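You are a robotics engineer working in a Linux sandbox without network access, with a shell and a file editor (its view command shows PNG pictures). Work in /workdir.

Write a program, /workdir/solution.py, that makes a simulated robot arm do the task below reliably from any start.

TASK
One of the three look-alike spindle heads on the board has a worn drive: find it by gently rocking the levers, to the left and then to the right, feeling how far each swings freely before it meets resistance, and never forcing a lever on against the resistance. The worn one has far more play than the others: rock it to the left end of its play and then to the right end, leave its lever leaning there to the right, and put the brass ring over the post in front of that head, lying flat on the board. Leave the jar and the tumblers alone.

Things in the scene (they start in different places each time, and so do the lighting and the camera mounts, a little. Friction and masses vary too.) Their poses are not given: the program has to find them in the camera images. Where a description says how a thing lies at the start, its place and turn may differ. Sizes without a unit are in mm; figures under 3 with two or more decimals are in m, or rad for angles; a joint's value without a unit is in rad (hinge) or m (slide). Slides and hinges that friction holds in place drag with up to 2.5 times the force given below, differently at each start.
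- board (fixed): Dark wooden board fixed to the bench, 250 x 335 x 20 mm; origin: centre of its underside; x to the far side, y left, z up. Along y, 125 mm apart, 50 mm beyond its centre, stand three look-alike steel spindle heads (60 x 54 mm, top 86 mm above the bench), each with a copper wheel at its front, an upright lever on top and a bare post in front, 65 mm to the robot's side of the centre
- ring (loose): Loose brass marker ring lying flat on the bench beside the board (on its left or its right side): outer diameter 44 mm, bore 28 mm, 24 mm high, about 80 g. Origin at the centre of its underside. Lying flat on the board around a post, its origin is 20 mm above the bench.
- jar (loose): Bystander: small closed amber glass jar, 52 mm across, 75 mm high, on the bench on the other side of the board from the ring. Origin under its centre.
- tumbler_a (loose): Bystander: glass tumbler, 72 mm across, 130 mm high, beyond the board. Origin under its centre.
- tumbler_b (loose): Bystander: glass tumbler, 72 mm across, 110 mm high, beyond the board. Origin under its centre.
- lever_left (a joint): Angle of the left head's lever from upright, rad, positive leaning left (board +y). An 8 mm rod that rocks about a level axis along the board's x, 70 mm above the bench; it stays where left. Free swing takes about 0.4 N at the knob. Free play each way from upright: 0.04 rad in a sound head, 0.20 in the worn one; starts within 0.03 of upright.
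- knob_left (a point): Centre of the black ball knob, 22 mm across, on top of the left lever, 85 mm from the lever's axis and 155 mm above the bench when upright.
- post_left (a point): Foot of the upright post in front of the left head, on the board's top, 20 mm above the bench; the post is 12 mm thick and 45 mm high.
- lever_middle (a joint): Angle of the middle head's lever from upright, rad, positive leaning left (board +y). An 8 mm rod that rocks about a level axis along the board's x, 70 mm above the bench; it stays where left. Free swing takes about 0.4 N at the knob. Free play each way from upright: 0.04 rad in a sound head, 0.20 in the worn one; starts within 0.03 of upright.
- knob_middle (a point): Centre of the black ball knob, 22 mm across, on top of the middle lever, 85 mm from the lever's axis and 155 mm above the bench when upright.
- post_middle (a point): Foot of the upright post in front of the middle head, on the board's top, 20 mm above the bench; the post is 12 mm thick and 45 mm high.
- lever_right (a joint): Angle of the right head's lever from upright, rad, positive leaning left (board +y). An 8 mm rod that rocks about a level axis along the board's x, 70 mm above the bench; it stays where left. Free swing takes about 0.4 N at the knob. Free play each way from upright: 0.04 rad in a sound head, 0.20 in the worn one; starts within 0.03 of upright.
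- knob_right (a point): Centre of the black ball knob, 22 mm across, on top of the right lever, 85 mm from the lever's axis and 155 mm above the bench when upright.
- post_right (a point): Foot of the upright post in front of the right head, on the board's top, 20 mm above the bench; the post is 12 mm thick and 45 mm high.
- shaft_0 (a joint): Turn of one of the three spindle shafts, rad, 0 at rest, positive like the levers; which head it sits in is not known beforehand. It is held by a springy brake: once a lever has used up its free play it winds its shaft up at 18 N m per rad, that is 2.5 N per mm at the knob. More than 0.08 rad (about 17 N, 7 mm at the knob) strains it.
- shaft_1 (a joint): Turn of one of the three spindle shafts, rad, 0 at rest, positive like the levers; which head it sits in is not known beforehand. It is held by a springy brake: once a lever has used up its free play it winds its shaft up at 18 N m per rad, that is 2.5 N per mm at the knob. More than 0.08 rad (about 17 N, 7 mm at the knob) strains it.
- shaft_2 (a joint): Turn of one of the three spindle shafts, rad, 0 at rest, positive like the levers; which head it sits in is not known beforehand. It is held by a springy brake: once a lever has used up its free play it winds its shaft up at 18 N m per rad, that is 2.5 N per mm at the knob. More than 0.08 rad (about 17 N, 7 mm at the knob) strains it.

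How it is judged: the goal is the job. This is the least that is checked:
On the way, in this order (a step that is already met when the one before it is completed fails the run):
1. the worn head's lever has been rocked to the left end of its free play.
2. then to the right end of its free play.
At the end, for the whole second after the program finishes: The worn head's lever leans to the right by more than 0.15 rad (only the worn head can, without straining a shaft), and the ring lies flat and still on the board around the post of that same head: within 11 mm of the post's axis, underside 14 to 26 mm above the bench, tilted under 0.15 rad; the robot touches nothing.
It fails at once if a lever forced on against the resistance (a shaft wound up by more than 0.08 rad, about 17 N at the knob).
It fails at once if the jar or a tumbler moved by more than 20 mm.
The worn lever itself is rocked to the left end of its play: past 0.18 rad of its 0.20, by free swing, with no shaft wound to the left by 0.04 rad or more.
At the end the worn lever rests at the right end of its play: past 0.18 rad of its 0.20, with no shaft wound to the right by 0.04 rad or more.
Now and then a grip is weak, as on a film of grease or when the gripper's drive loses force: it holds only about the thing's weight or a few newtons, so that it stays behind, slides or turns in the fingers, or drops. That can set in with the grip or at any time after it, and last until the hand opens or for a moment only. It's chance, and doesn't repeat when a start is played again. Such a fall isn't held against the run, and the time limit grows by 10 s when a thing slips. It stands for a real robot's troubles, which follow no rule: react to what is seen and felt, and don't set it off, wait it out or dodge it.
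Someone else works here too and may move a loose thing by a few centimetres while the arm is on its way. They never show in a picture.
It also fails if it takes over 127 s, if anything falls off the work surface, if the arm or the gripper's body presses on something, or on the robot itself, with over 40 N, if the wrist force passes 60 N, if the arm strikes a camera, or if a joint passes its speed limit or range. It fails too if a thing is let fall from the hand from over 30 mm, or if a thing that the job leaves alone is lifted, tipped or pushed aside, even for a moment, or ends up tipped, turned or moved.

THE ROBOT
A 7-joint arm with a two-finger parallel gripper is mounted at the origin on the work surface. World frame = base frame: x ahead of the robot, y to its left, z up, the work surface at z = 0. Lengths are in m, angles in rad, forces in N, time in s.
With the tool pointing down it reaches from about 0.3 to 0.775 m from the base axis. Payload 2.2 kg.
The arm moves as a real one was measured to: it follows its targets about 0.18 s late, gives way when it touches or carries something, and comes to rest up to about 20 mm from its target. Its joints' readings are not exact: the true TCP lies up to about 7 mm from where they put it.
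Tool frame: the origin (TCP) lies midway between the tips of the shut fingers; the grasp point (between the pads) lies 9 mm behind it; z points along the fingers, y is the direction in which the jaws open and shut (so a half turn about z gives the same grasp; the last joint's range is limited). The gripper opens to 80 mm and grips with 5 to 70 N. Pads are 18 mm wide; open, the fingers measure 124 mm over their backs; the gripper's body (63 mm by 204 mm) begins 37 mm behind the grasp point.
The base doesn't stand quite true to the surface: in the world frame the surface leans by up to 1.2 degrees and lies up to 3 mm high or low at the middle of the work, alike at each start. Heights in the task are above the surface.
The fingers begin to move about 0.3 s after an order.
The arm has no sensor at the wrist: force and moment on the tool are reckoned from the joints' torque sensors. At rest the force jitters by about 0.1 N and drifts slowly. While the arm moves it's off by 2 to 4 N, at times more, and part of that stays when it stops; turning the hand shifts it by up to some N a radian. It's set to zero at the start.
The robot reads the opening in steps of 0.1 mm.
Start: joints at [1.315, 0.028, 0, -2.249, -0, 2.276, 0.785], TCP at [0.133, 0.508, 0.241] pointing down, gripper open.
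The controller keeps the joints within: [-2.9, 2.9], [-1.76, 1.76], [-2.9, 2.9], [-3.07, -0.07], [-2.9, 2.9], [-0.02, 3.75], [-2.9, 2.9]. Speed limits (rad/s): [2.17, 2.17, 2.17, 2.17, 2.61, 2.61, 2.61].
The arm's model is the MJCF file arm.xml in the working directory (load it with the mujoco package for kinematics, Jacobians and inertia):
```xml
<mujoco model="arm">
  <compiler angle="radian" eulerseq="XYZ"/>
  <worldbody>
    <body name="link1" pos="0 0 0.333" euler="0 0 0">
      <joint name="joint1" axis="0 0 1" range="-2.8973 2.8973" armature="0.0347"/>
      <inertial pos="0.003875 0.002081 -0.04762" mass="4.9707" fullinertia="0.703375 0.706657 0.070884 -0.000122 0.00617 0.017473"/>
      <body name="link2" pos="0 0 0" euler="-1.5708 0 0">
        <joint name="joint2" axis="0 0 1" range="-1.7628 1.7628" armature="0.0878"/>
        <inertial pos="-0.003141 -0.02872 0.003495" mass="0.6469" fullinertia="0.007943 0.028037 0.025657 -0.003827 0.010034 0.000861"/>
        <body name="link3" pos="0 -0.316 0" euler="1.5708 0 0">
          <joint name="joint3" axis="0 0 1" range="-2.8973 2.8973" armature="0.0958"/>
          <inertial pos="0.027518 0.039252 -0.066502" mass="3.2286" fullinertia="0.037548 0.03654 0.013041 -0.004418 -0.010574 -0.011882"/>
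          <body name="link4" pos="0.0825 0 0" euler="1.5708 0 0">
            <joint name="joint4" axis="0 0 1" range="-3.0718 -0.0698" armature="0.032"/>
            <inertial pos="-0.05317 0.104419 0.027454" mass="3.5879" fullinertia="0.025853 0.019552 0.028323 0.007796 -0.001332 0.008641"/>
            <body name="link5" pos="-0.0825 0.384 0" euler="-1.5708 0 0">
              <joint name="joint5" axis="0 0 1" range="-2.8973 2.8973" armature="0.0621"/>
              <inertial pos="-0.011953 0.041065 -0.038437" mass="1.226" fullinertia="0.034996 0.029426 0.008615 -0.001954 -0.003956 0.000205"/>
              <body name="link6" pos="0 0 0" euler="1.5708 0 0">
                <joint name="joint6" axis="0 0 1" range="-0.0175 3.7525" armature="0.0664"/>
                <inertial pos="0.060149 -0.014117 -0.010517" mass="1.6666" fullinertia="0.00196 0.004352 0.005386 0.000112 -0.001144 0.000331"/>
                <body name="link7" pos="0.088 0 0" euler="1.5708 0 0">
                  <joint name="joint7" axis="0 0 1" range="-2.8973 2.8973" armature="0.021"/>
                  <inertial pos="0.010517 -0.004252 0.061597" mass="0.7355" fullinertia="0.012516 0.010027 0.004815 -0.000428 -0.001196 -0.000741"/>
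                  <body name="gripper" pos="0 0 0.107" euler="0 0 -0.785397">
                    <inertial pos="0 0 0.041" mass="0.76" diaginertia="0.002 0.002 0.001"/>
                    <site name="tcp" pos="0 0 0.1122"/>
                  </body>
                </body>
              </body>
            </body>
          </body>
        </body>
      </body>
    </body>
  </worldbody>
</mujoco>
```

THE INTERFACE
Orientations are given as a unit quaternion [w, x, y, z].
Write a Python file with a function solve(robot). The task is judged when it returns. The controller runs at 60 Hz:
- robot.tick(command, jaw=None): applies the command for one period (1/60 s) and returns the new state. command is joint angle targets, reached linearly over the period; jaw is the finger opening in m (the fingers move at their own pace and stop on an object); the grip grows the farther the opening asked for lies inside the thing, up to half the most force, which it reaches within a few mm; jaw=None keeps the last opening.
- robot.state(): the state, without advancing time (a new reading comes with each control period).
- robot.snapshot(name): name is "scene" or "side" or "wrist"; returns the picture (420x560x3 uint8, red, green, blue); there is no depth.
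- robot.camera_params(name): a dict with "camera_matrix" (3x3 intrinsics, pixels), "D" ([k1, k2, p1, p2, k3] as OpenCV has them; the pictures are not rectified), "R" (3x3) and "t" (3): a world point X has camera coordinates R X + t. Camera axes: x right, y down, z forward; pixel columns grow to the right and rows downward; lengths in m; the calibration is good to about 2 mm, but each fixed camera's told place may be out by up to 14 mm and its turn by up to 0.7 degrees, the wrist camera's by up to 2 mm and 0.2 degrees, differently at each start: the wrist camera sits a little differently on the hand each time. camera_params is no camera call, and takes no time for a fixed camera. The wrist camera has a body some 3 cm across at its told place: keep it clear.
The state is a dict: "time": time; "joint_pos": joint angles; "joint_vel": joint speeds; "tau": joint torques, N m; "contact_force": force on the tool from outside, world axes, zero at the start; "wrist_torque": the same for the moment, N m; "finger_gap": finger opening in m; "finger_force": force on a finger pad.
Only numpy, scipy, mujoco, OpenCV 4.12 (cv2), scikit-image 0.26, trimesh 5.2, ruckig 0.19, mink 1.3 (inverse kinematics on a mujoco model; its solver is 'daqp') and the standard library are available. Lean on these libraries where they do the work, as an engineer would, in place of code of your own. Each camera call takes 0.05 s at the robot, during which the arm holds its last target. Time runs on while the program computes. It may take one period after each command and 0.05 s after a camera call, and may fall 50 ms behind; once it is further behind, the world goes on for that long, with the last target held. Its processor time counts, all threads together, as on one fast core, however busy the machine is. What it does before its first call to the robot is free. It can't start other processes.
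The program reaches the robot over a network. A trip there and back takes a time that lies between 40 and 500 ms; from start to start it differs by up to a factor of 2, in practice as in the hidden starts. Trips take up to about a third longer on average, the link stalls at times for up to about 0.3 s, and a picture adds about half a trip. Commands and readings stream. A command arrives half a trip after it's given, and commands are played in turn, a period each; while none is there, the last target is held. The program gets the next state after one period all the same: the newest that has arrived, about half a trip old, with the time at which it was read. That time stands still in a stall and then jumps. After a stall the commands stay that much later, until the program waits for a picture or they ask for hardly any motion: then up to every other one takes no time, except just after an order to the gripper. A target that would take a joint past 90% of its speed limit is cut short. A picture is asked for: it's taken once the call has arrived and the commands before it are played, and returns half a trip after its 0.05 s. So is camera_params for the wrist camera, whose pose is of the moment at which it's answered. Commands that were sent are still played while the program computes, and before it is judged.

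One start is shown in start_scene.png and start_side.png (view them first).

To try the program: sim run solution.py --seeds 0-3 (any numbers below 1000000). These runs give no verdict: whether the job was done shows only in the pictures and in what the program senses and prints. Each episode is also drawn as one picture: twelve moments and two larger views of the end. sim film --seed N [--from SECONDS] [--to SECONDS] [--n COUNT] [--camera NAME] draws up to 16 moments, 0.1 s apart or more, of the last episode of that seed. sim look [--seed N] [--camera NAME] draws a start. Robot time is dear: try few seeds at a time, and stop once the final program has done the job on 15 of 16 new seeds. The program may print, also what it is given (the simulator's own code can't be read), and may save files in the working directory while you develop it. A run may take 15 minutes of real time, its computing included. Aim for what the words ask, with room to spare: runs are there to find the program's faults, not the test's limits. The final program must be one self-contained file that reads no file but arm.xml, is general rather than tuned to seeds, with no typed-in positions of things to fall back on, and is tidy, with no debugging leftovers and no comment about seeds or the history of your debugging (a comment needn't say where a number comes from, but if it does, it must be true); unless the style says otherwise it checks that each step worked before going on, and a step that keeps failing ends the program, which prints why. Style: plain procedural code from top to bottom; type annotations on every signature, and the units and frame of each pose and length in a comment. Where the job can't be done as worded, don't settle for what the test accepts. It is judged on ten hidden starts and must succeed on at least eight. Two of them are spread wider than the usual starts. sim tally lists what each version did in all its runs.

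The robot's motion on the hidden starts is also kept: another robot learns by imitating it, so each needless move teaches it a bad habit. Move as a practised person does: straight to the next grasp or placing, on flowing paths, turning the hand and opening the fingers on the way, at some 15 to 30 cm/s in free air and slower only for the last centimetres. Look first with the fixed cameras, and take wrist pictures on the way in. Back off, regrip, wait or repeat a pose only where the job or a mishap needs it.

View /workdir/start_scene.png

View /workdir/start_side.png

```bash
cd /workdir; ls -la; sim --help; sim run --help; sim look --help; sim film --help; nproc
```

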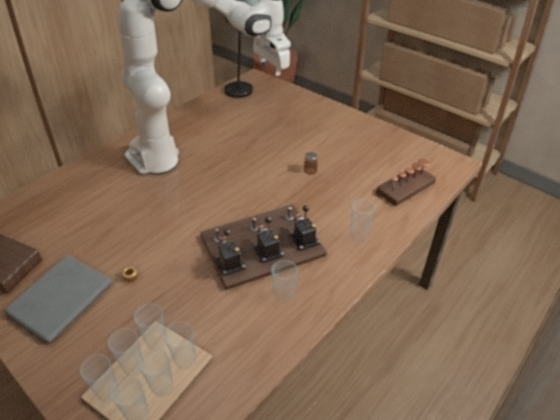

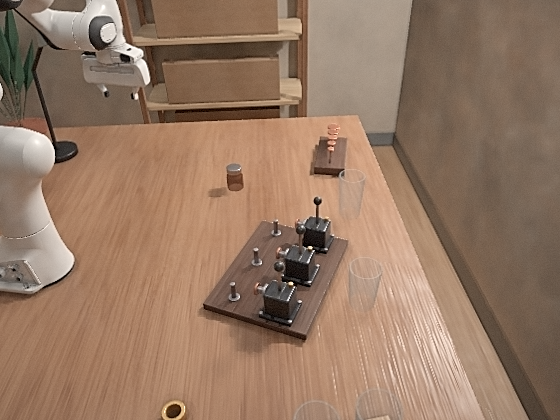

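```text
total 636
drwxr-xr-x  3 agent agent   4096 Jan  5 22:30 .
drwxr-xr-x 23 root  root    4096 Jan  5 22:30 ..
-rw-r--r--  1 agent agent   2543 Jan  1  1970 arm.xml
drwxr-xr-x  2 agent agent   4096 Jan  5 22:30 pics
-rw-r--r--  1 agent agent 294635 Jan  1  1970 start_scene.png
-rw-r--r--  1 agent agent 339552 Jan  1  1970 start_side.png
usage: sim [-h] {run,look,film,tally} ...

positional arguments:
  {run,look,film,tally}

options:
  -h, --help            show this help message and exit
usage: sim run [-h] [--seeds SEEDS] [--film] program

positional arguments:
  program

options:
  -h, --help     show this help message and exit
  --seeds SEEDS
  --film
usage: sim look [-h] [--seed SEED] [--camera CAMERA]

options:
  -h, --help       show this help message and exit
  --seed SEED
  --camera CAMERA
usage: sim film [-h] [--seed SEED] [--from START] [--to STOP] [--n N]
                [--camera CAMERA]

options:
  -h, --help       show this help message and exit
  --seed SEED
  --from START
  --to STOP
  --n N
  --camera CAMERA
4
```

```bash
cd /workdir; ls pics; for s in 1 2 3; do sim look --seed $s; done; sim look --seed 1 --camera wrist; ls pics; sim tally
```

```text
picture: /workdir/pics/look_1.png
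picture: /workdir/pics/look_2.png
picture: /workdir/pics/look_3.png
picture: /workdir/pics/look_4.png
look_1.png
look_2.png
look_3.png
look_4.png
no runs yet
```

View /workdir/pics/look_1.png

View /workdir/pics/look_2.png

View /workdir/pics/look_4.png

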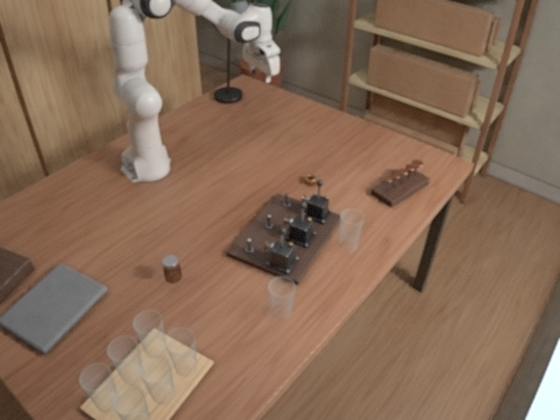

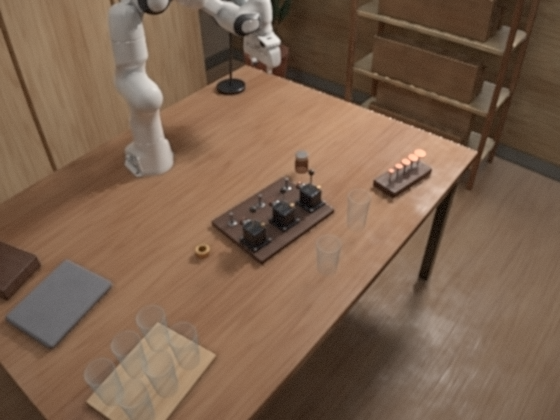

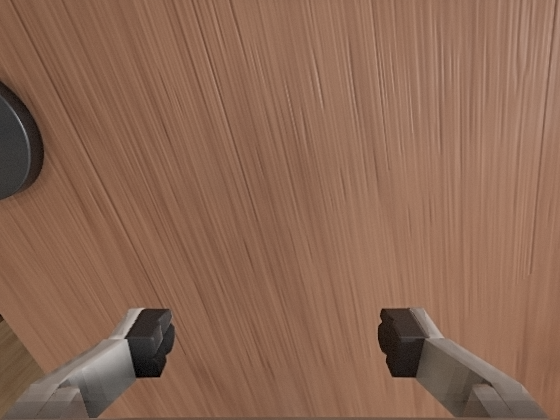

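```bash
cd /workdir; mkdir -p data; cat > grab.py <<'E'
import numpy as np, pickle, time, os
def solve(robot):
    d={}
    for n in ("scene","side","wrist"):
        t=robot.state()["time"]
        d[n]=(robot.snapshot(n),robot.camera_params(n))
        print(n,t,robot.state()["time"])
    d["state"]=robot.state()
    k=int(abs(d["scene"][1]["t"][0])*1e7)%100000
    print("key",k)
    pickle.dump(d,open(f"data/s_{k}.pkl","wb"))
E
sim run grab.py --seeds 0-11; ls data; python -c "
import pickle,glob,numpy as np
np.set_printoptions(precision=4,suppress=True)
for f in glob.glob('data/s_*')[:2]:
    d=pickle.load(open(f,'rb'))
    for n in ('scene','side','wrist'):
        p=d[n][1];print(n,p,-np.array(p['R']).T@p['t'])
    print(d['state'])
"
```

```text
seed 0: ran (2.88 s)
  peaks (forces smoothed over 0.04 s; joint_speed as a share of its limit): {'wrist_N': 0.04, 'joint_speed': 0.0}
  printed:
    scene 0.0 0.2667
    side 0.2667 0.7167
    wrist 0.7167 1.4417
    key 87531
seed 1: ran (3.23 s)
  peaks (forces smoothed over 0.04 s; joint_speed as a share of its limit): {'wrist_N': 0.04, 'joint_speed': 0.0}
  printed:
    scene 0.0 0.3583
    side 0.3583 0.7917
    wrist 0.7917 1.7333
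    key 87935
seed 2: ran (3.02 s)
  peaks (forces smoothed over 0.04 s; joint_speed as a share of its limit): {'wrist_N': 0.04, 'joint_speed': 0.0}
  printed:
    scene 0.0 0.325
    side 0.325 0.7917
    wrist 0.7917 1.575
    key 15130
seed 3: ran (3.63 s)
  peaks (forces smoothed over 0.04 s; joint_speed as a share of its limit): {'wrist_N': 0.04, 'joint_speed': 0.0}
  printed:
    scene 0.0 0.4583
    side 0.4583 1.0333
    wrist 1.0333 2.1333
    key 16086
seed 4: ran (3.31 s)
  peaks (forces smoothed over 0.04 s; joint_speed as a share of its limit): {'wrist_N': 0.04, 'joint_speed': 0.0}
  printed:
    scene 0.0 0.4
    side 0.4 1.0
    wrist 1.0 1.8417
    key 37302
seed 5: ran (3.26 s)
  peaks (forces smoothed over 0.04 s; joint_speed as a share of its limit): {'wrist_N': 0.04, 'joint_speed': 0.0}
  printed:
    scene 0.0 0.4833
    side 0.4833 1.0
    wrist 1.0 1.8
    key 81245
seed 6: ran (3.23 s)
  peaks (forces smoothed over 0.04 s; joint_speed as a share of its limit): {'wrist_N': 0.04, 'joint_speed': 0.0}
  printed:
    scene 0.0 0.3583
    side 0.3583 0.85
    wrist 0.85 1.775
    key 23713
seed 7: ran (3.87 s)
  peaks (forces smoothed over 0.04 s; joint_speed as a share of its limit): {'wrist_N': 0.04, 'joint_speed': 0.0}
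  printed:
    scene 0.0 0.5333
    side 0.5333 1.2167
    wrist 1.2167 2.3
    key 68505
seed 8: ran (3.5 s)
  peaks (forces smoothed over 0.04 s; joint_speed as a share of its limit): {'wrist_N': 0.04, 'joint_speed': 0.0}
  printed:
    scene 0.0 0.4583
    side 0.4583 1.0583
    wrist 1.0583 2.0333
    key 34242
seed 9: ran (3.77 s)
  peaks (forces smoothed over 0.04 s; joint_speed as a share of its limit): {'wrist_N': 0.04, 'joint_speed': 0.0}
  printed:
    scene 0.0 0.5167
    side 0.5167 1.2083
    wrist 1.2083 2.2167
    key 10101
seed 10: ran (3.18 s)
  peaks (forces smoothed over 0.04 s; joint_speed as a share of its limit): {'wrist_N': 0.04, 'joint_speed': 0.0}
  printed:
    scene 0.0 0.35
    side 0.35 0.875
    wrist 0.875 1.7167
    key 17062
seed 11: ran (3.26 s)
  peaks (forces smoothed over 0.04 s; joint_speed as a share of its limit): {'wrist_N': 0.04, 'joint_speed': 0.0}
  printed:
    scene 0.0 0.425
    side 0.425 0.8583
    wrist 0.8583 1.8083
    key 43644
12 run
s_10101.pkl
s_15130.pkl
s_16086.pkl
s_17062.pkl
s_23713.pkl
s_34242.pkl
s_37302.pkl
s_43644.pkl
s_68505.pkl
s_81245.pkl
s_87531.pkl
s_87935.pkl
scene {'camera_matrix': array([[488.1497,   0.    , 276.8965],
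       [  0.    , 488.1497, 206.3883],
       [  0.    ,   0.    ,   1.    ]]), 'D': array([-0.1358,  0.    ,  0.    ,  0.    ,  0.    ]), 'R': array([[ 0.7725,  0.6344, -0.0272],
       [ 0.4043, -0.5244, -0.7494],
       [-0.4897,  0.5679, -0.6616]]), 't': array([-0.4815, -0.1487,  1.8764])} [ 1.351  -0.8381  1.1168]
side {'camera_matrix': array([[458.4443,   0.    , 281.2408],
       [  0.    , 458.4443, 216.6364],
       [  0.    ,   0.    ,   1.    ]]), 'D': array([-0.0156,  0.    ,  0.    ,  0.    ,  0.    ]), 'R': array([[ 0.9989, -0.0458,  0.0049],
       [-0.0245, -0.6193, -0.7848],
       [ 0.039 ,  0.7838, -0.6197]]), 't': array([-0.6222,  0.1164,  1.1722])} [ 0.5786 -0.8753  0.8209]
wrist {'camera_matrix': array([[296.0734,   0.    , 277.8693],
       [  0.    , 296.0734, 211.8424],
       [  0.    ,   0.    ,   1.    ]]), 'D': array([0.0161, 0.    , 0.    , 0.    , 0.    ]), 'R': array([[ 0.9675, -0.253 ,  0.0005],
       [-0.2342, -0.8948,  0.38  ],
       [-0.0957, -0.3678, -0.925 ]]), 't': array([0.0007, 0.4363, 0.536 ])} [0.1528 0.5877 0.3299]
{'time': 1.575, 'joint_pos': array([ 1.3149,  0.0338,  0.0001, -2.2484,  0.    ,  2.2763,  0.7854]), 'joint_vel': array([ 0.0007, -0.0012, -0.0004,  0.0003,  0.0009, -0.0003,  0.0007]), 'tau': array([ -0.2005, -29.951 ,  -0.1492,  21.5312,   0.4904,   2.4766,
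         0.0303]), 'contact_force': array([0.1095, 0.0043, 0.1281]), 'wrist_torque': array([ 0.0001, -0.0039, -0.0068]), 'finger_force': 0.0, 'finger_gap': 0.080504}
scene {'camera_matrix': array([[488.1497,   0.    , 276.8965],
       [  0.    , 488.1497, 206.3883],
       [  0.    ,   0.    ,   1.    ]]), 'D': array([-0.1358,  0.    ,  0.    ,  0.    ,  0.    ]), 'R': array([[ 0.7743,  0.6328, -0.0026],
       [ 0.4083, -0.5028, -0.7619],
       [-0.4834,  0.5889, -0.6477]]), 't': array([-0.501 , -0.1236,  1.8582])} [ 1.3368 -0.8394  1.1081]
side {'camera_matrix': array([[458.4443,   0.    , 281.2408],
       [  0.    , 458.4443, 216.6364],
       [  0.    ,   0.    ,   1.    ]]), 'D': array([-0.0156,  0.    ,  0.    ,  0.    ,  0.    ]), 'R': array([[ 0.9999, -0.0108,  0.0043],
       [-0.0031, -0.6002, -0.7999],
       [ 0.0112,  0.7998, -0.6002]]), 't': array([-0.6046,  0.1161,  1.1776])} [ 0.5918 -0.8786  0.8022]
wrist {'camera_matrix': array([[296.0734,   0.    , 277.8693],
       [  0.    , 296.0734, 211.8424],
       [  0.    ,   0.    ,   1.    ]]), 'D': array([0.0161, 0.    , 0.    , 0.    , 0.    ]), 'R': array([[ 0.9675, -0.253 ,  0.0005],
       [-0.2342, -0.8948,  0.38  ],
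       [-0.0957, -0.3678, -0.925 ]]), 't': array([0.0007, 0.4363, 0.536 ])} [0.1528 0.5877 0.3299]
{'time': 2.2167, 'joint_pos': array([ 1.3149,  0.0338,  0.0001, -2.2485,  0.    ,  2.2763,  0.7854]), 'joint_vel': array([ 0.0005, -0.    ,  0.0012, -0.0005,  0.0003, -0.0004, -0.0019]), 'tau': array([ -0.3873, -30.0586,  -0.3515,  21.6756,   0.4884,   2.502 ,
         0.0441]), 'contact_force': array([-0.2917, -0.3897, -0.1247]), 'wrist_torque': array([ 0.018 , -0.0027,  0.0147]), 'finger_force': 0.0, 'finger_gap': 0.080504}
```

```bash
cd /workdir; cat > common.py <<'E'
import pickle,numpy as np,cv2,mujoco
np.set_printoptions(precision=4,suppress=True,linewidth=160)
keys=[87531,87935,15130,16086,37302,81245,23713,68505,34242,10101,17062,43644]
S=[pickle.load(open(f'data/s_{k}.pkl','rb')) for k in keys]
m=mujoco.MjModel.from_xml_path('arm.xml');dd=mujoco.MjData(m)
def fk(q):
    dd.qpos[:]=q;mujoco.mj_kinematics(m,dd);return dd.site_xpos[0].copy(),dd.site_xmat[0].reshape(3,3).copy()
E
python -c "
from common import *
for d in S[:5]:
    p,R=fk(d['state']['joint_pos']);c=d['wrist'][1];C=-c['R'].T@c['t']
    print(p,R.T@(C-p)*1000)
print(R,R.T@c['R'].T)
for n in ('scene','side'):
    ims=[d[n][0][:,:,::-1] for d in S]
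    cv2.imwrite(f'pics/all_{n}.png',np.vstack([np.hstack(ims[i:i+3]) for i in range(0,12,3)]))
"
```

View /workdir/pics/all_scene.png

View /workdir/pics/all_side.png

```text
[0.1327 0.5075 0.238 ] [ 82.1468  -0.8923 -92.4027]
[0.1327 0.5075 0.2381] [ 82.1346  -0.8698 -92.3689]
[0.1327 0.5075 0.2381] [ 82.1365  -0.928  -92.3777]
[0.1327 0.5075 0.2381] [ 82.1388  -0.9327 -92.3698]
[0.1327 0.5075 0.2381] [ 82.1412  -0.8782 -92.3658]
[[ 0.253   0.9675 -0.0015]
 [ 0.9675 -0.253  -0.0058]
 [-0.006  -0.     -1.    ]] [[-0.     -0.9272 -0.3745]
 [ 1.     -0.0002  0.0005]
 [-0.0005 -0.3745  0.9272]]
```

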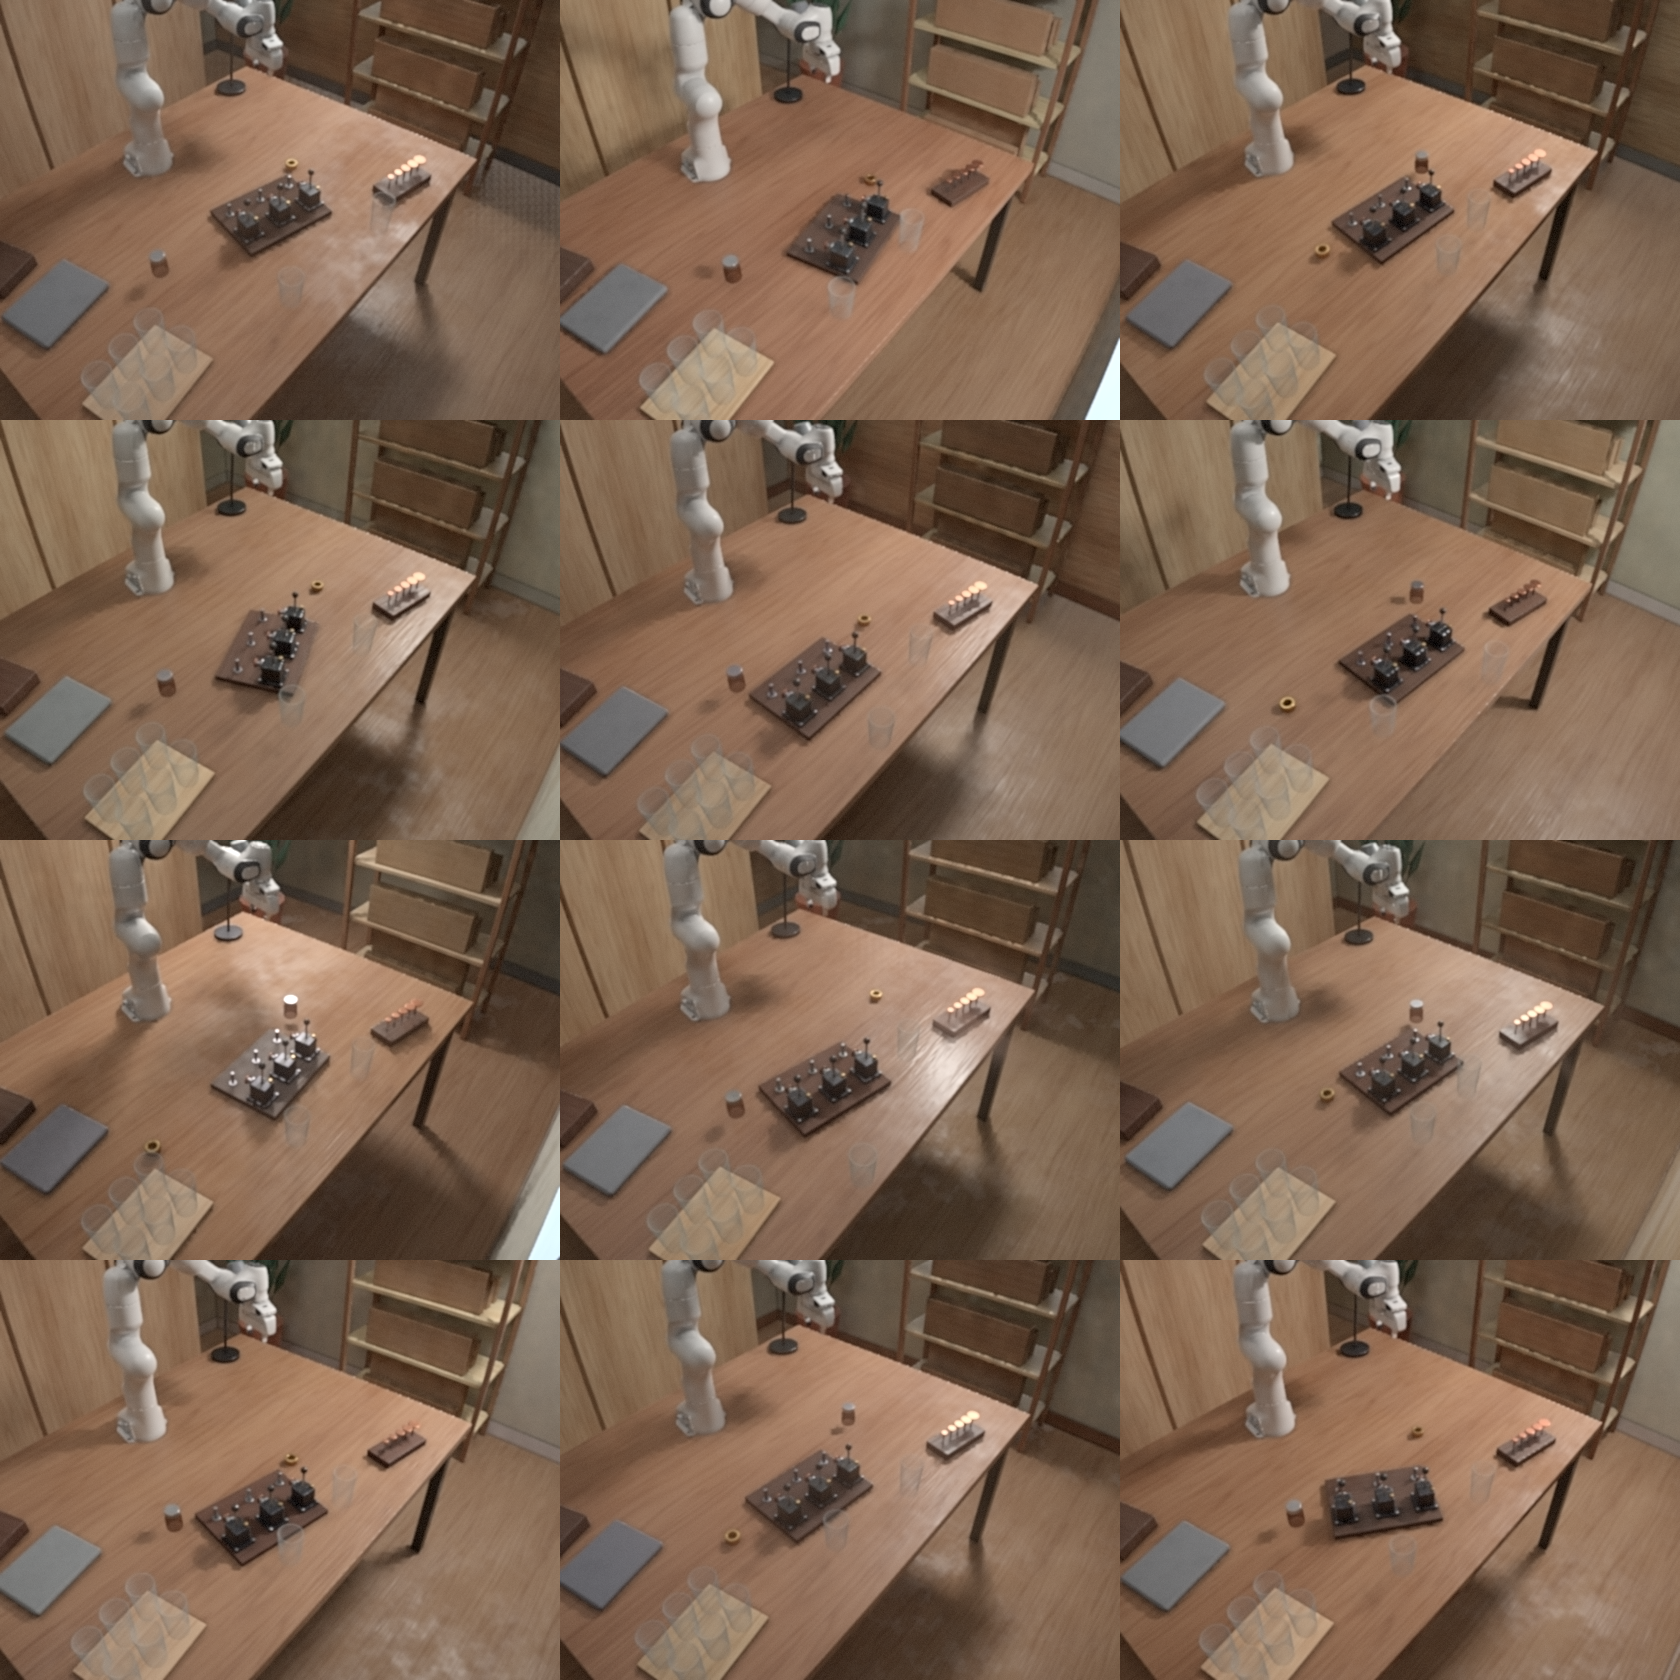

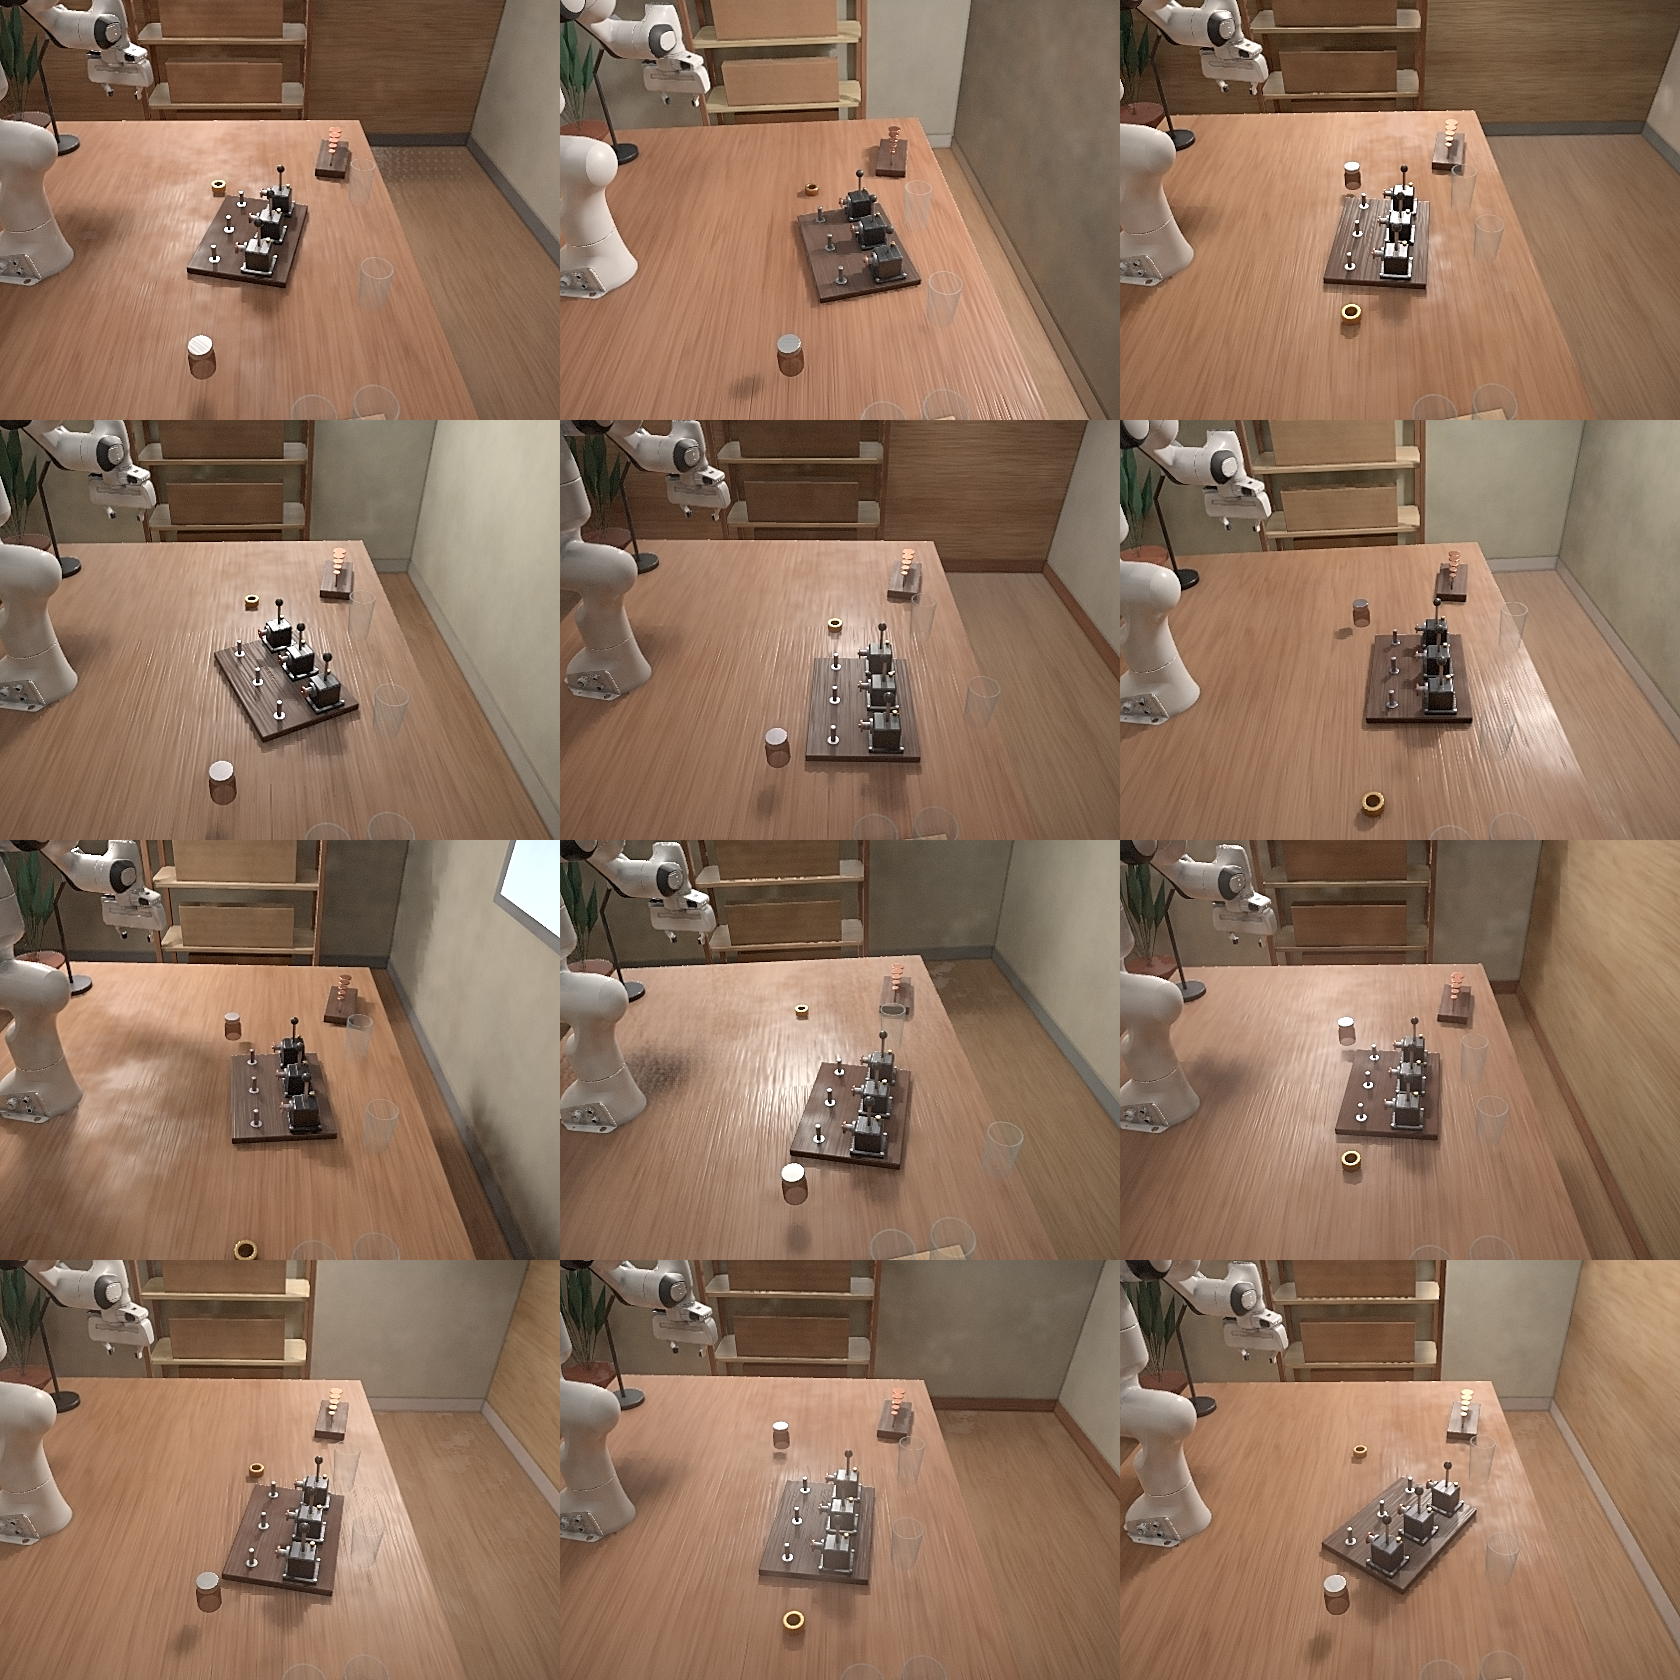

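```bash
cd /workdir; cat > coarse.py <<'E'
import numpy as np, cv2
def project(cam, pts):
    c = pts @ cam["R"].T + cam["t"]
    xy = c[..., :2] / np.maximum(c[..., 2:], 1e-3)
    r2 = np.minimum((xy**2).sum(-1, keepdims=True), 2.0)
    xy = xy * (1 + cam["D"][0]*r2 + cam["D"][1]*r2**2)
    K = cam["camera_matrix"]
    return xy*np.array([K[0,0],K[1,1]]) + K[:2,2]
def top_view(img, cam, xs, ys, z):
    g = np.stack([*np.meshgrid(xs, ys, indexing="ij"), np.full((len(xs),len(ys)), z)], -1)
    uv = project(cam, g).astype(np.float32)
    return cv2.remap(img, uv[...,0], uv[...,1], cv2.INTER_LINEAR, borderMode=cv2.BORDER_REPLICATE)
def rot2(a): return np.array([[np.cos(a),-np.sin(a)],[np.sin(a),np.cos(a)]])
def find_board(views):
    step=0.005
    xs=np.arange(0.1,1.0,step); ys=np.arange(-0.55,0.55,step)
    warm=0
    for img,cam in views:
        t=top_view(img,cam,xs,ys,0.02).astype(np.float32)
        w=t[...,0]-t[...,2]
        warm=warm+np.clip(w/np.median(w),0.4,0.9)/len(views)
    k=np.arange(-46,47)*step
    g=np.stack(np.meshgrid(k,k,indexing="ij"),-1)
    best=(-1,)
    for yaw in np.radians(np.arange(-60,61,2)):
        l=np.abs(g@rot2(yaw))-[0.125,0.1675]
        d=l.max(-1)
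        inner=((d<0)&(d>-0.04)).astype(np.float32); outer=((d>0)&(d<0.03)).astype(np.float32)
        s=cv2.matchTemplate(warm,outer/outer.sum()-inner/inner.sum(),cv2.TM_CCORR)
        i,j=np.unravel_index(s.argmax(),s.shape)
        if s[i,j]>best[0]: best=(s[i,j],xs[i+46],ys[j+46],yaw)
    return best
def yellow(img):
    f=img.astype(np.float32)
    return (f[...,1]-f[...,2]-0.9*np.abs(f[...,0]-f[...,1]))/(f[...,1]+30)
def find_ring(views,b):
    step=0.003
    xs=np.arange(0.2,0.85,step); ys=np.arange(-0.6,0.6,step)
    out=[]
    for img,cam in views:
        y=yellow(top_view(img,cam,xs,ys,0.018))
        s=cv2.GaussianBlur(y,(0,0),0.012/step)-cv2.GaussianBlur(y,(0,0),0.035/step)
        i,j=np.unravel_index(s.argmax(),s.shape)
        s2=s.copy(); cv2.circle(s2,(int(j),int(i)),20,0,-1)
        out.append((s[i,j],s2.max(),xs[i],ys[j],*(rot2(b[3]).T@[xs[i]-b[1],ys[j]-b[2]])))
    return out
if __name__=="__main__":
    from common import *
    import time
    ims=[]
    for d in S:
        v=[d['scene'],d['side']]
        t=time.process_time();b=find_board(v);t=time.process_time()-t
        print(np.array(b),np.array(find_board(v[:1])),np.array(find_board(v[1:])),t)
        print('    ',np.array(find_ring(v,b)).ravel())
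E
python coarse.py
```

```text
[ 0.2526  0.525   0.065  -0.2443] [ 0.2561  0.52    0.09   -0.2443] [ 0.3083  0.525   0.055  -0.2443] 0.05880077699999997
     [ 0.0755  0.0395  0.395   0.363  -0.1982  0.2577  0.0579  0.0524  0.419   0.351  -0.172   0.2519]
[0.3058 0.635  0.015  0.1745] [0.3235 0.64   0.025  0.1745] [0.345  0.63   0.01   0.1745] 0.04012563400000002
     [ 0.0625  0.053   0.443  -0.285  -0.2412 -0.2621  0.0763  0.048   0.476  -0.279  -0.2076 -0.2619]
[ 0.2839  0.57    0.05   -0.1047] [ 0.2948  0.56    0.055  -0.1047] [ 0.3013  0.57    0.04   -0.1047] 0.040154774999999976
     [ 0.0559  0.0365  0.479  -0.192  -0.0652 -0.2502  0.0642  0.0535  0.506  -0.183  -0.0393 -0.2384]
[ 0.2135  0.6    -0.035   0.384 ] [ 0.2125  0.605  -0.03    0.384 ] [ 0.2358  0.595  -0.035   0.384 ] 0.03959899500000008
     [0.0621 0.0466 0.515  0.357  0.068  0.3953 0.0347 0.031  0.515  0.336  0.0602 0.3758]
[ 0.2783  0.62   -0.12    0.    ] [ 0.2704  0.615  -0.11    0.    ] [ 0.3046  0.62   -0.13    0.    ] 0.0412758339999999
     [ 0.0586  0.0477  0.536   0.234  -0.084   0.354   0.0592  0.0328  0.548   0.231  -0.072   0.351 ]
[ 0.242   0.63    0.005  -0.1047] [ 0.2561  0.64    0.005  -0.0698] [ 0.2493  0.625   0.01   -0.1047] 0.04035921499999984
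     [ 0.0807  0.049   0.503  -0.36   -0.0882 -0.3763  0.041   0.0406  0.521  -0.348  -0.0715 -0.3625]
[0.3157 0.59   0.02   0.1047] [0.3095 0.59   0.015  0.1047] [0.3225 0.59   0.02   0.1047] 0.03971720500000009
     [ 0.0589  0.0379  0.521  -0.432  -0.1159 -0.4423  0.0811  0.0749  0.533  -0.456  -0.1064 -0.4674]
[ 0.1701  0.62   -0.07   -0.3142] [ 0.2149  0.625  -0.06   -0.2443] [ 0.1562  0.585  -0.08   -0.1047] 0.040528553999999994
     [ 0.0687  0.0481  0.461   0.447  -0.311   0.4426  0.0545  0.0375  0.458  -0.252  -0.0978 -0.2232]
[ 0.1518  0.615   0.01   -0.0698] [ 0.2145  0.62    0.02   -0.1047] [ 0.1867  0.57    0.005  -0.0698] 0.04174021400000005
     [ 0.0761  0.0648  0.803   0.597   0.1466  0.5987  0.0648  0.0399  0.491  -0.201  -0.109  -0.2191]
[ 0.2067  0.625  -0.065  -0.2094] [ 0.2609  0.63   -0.06   -0.2094] [ 0.1834  0.62   -0.075  -0.1745] 0.042100333000000045
     [ 0.0678  0.0499  0.53    0.219  -0.152   0.258   0.0681  0.0573  0.797   0.597   0.0306  0.6833]
[ 0.2584  0.565  -0.03   -0.1047] [ 0.2918  0.58   -0.03   -0.1047] [ 0.2847  0.555  -0.03   -0.1047] 0.04041121399999992
     [ 0.0625  0.049   0.515  -0.303  -0.0212 -0.2767  0.0629  0.0467  0.509  -0.291  -0.0284 -0.2654]
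[ 0.2969  0.575  -0.055  -0.6283] [ 0.341   0.575  -0.06   -0.6632] [ 0.275   0.58   -0.045  -0.6283] 0.040303215
     [ 0.0483  0.0354  0.431   0.297  -0.3234  0.2001  0.0595  0.0424  0.455   0.327  -0.3216  0.2385]
```

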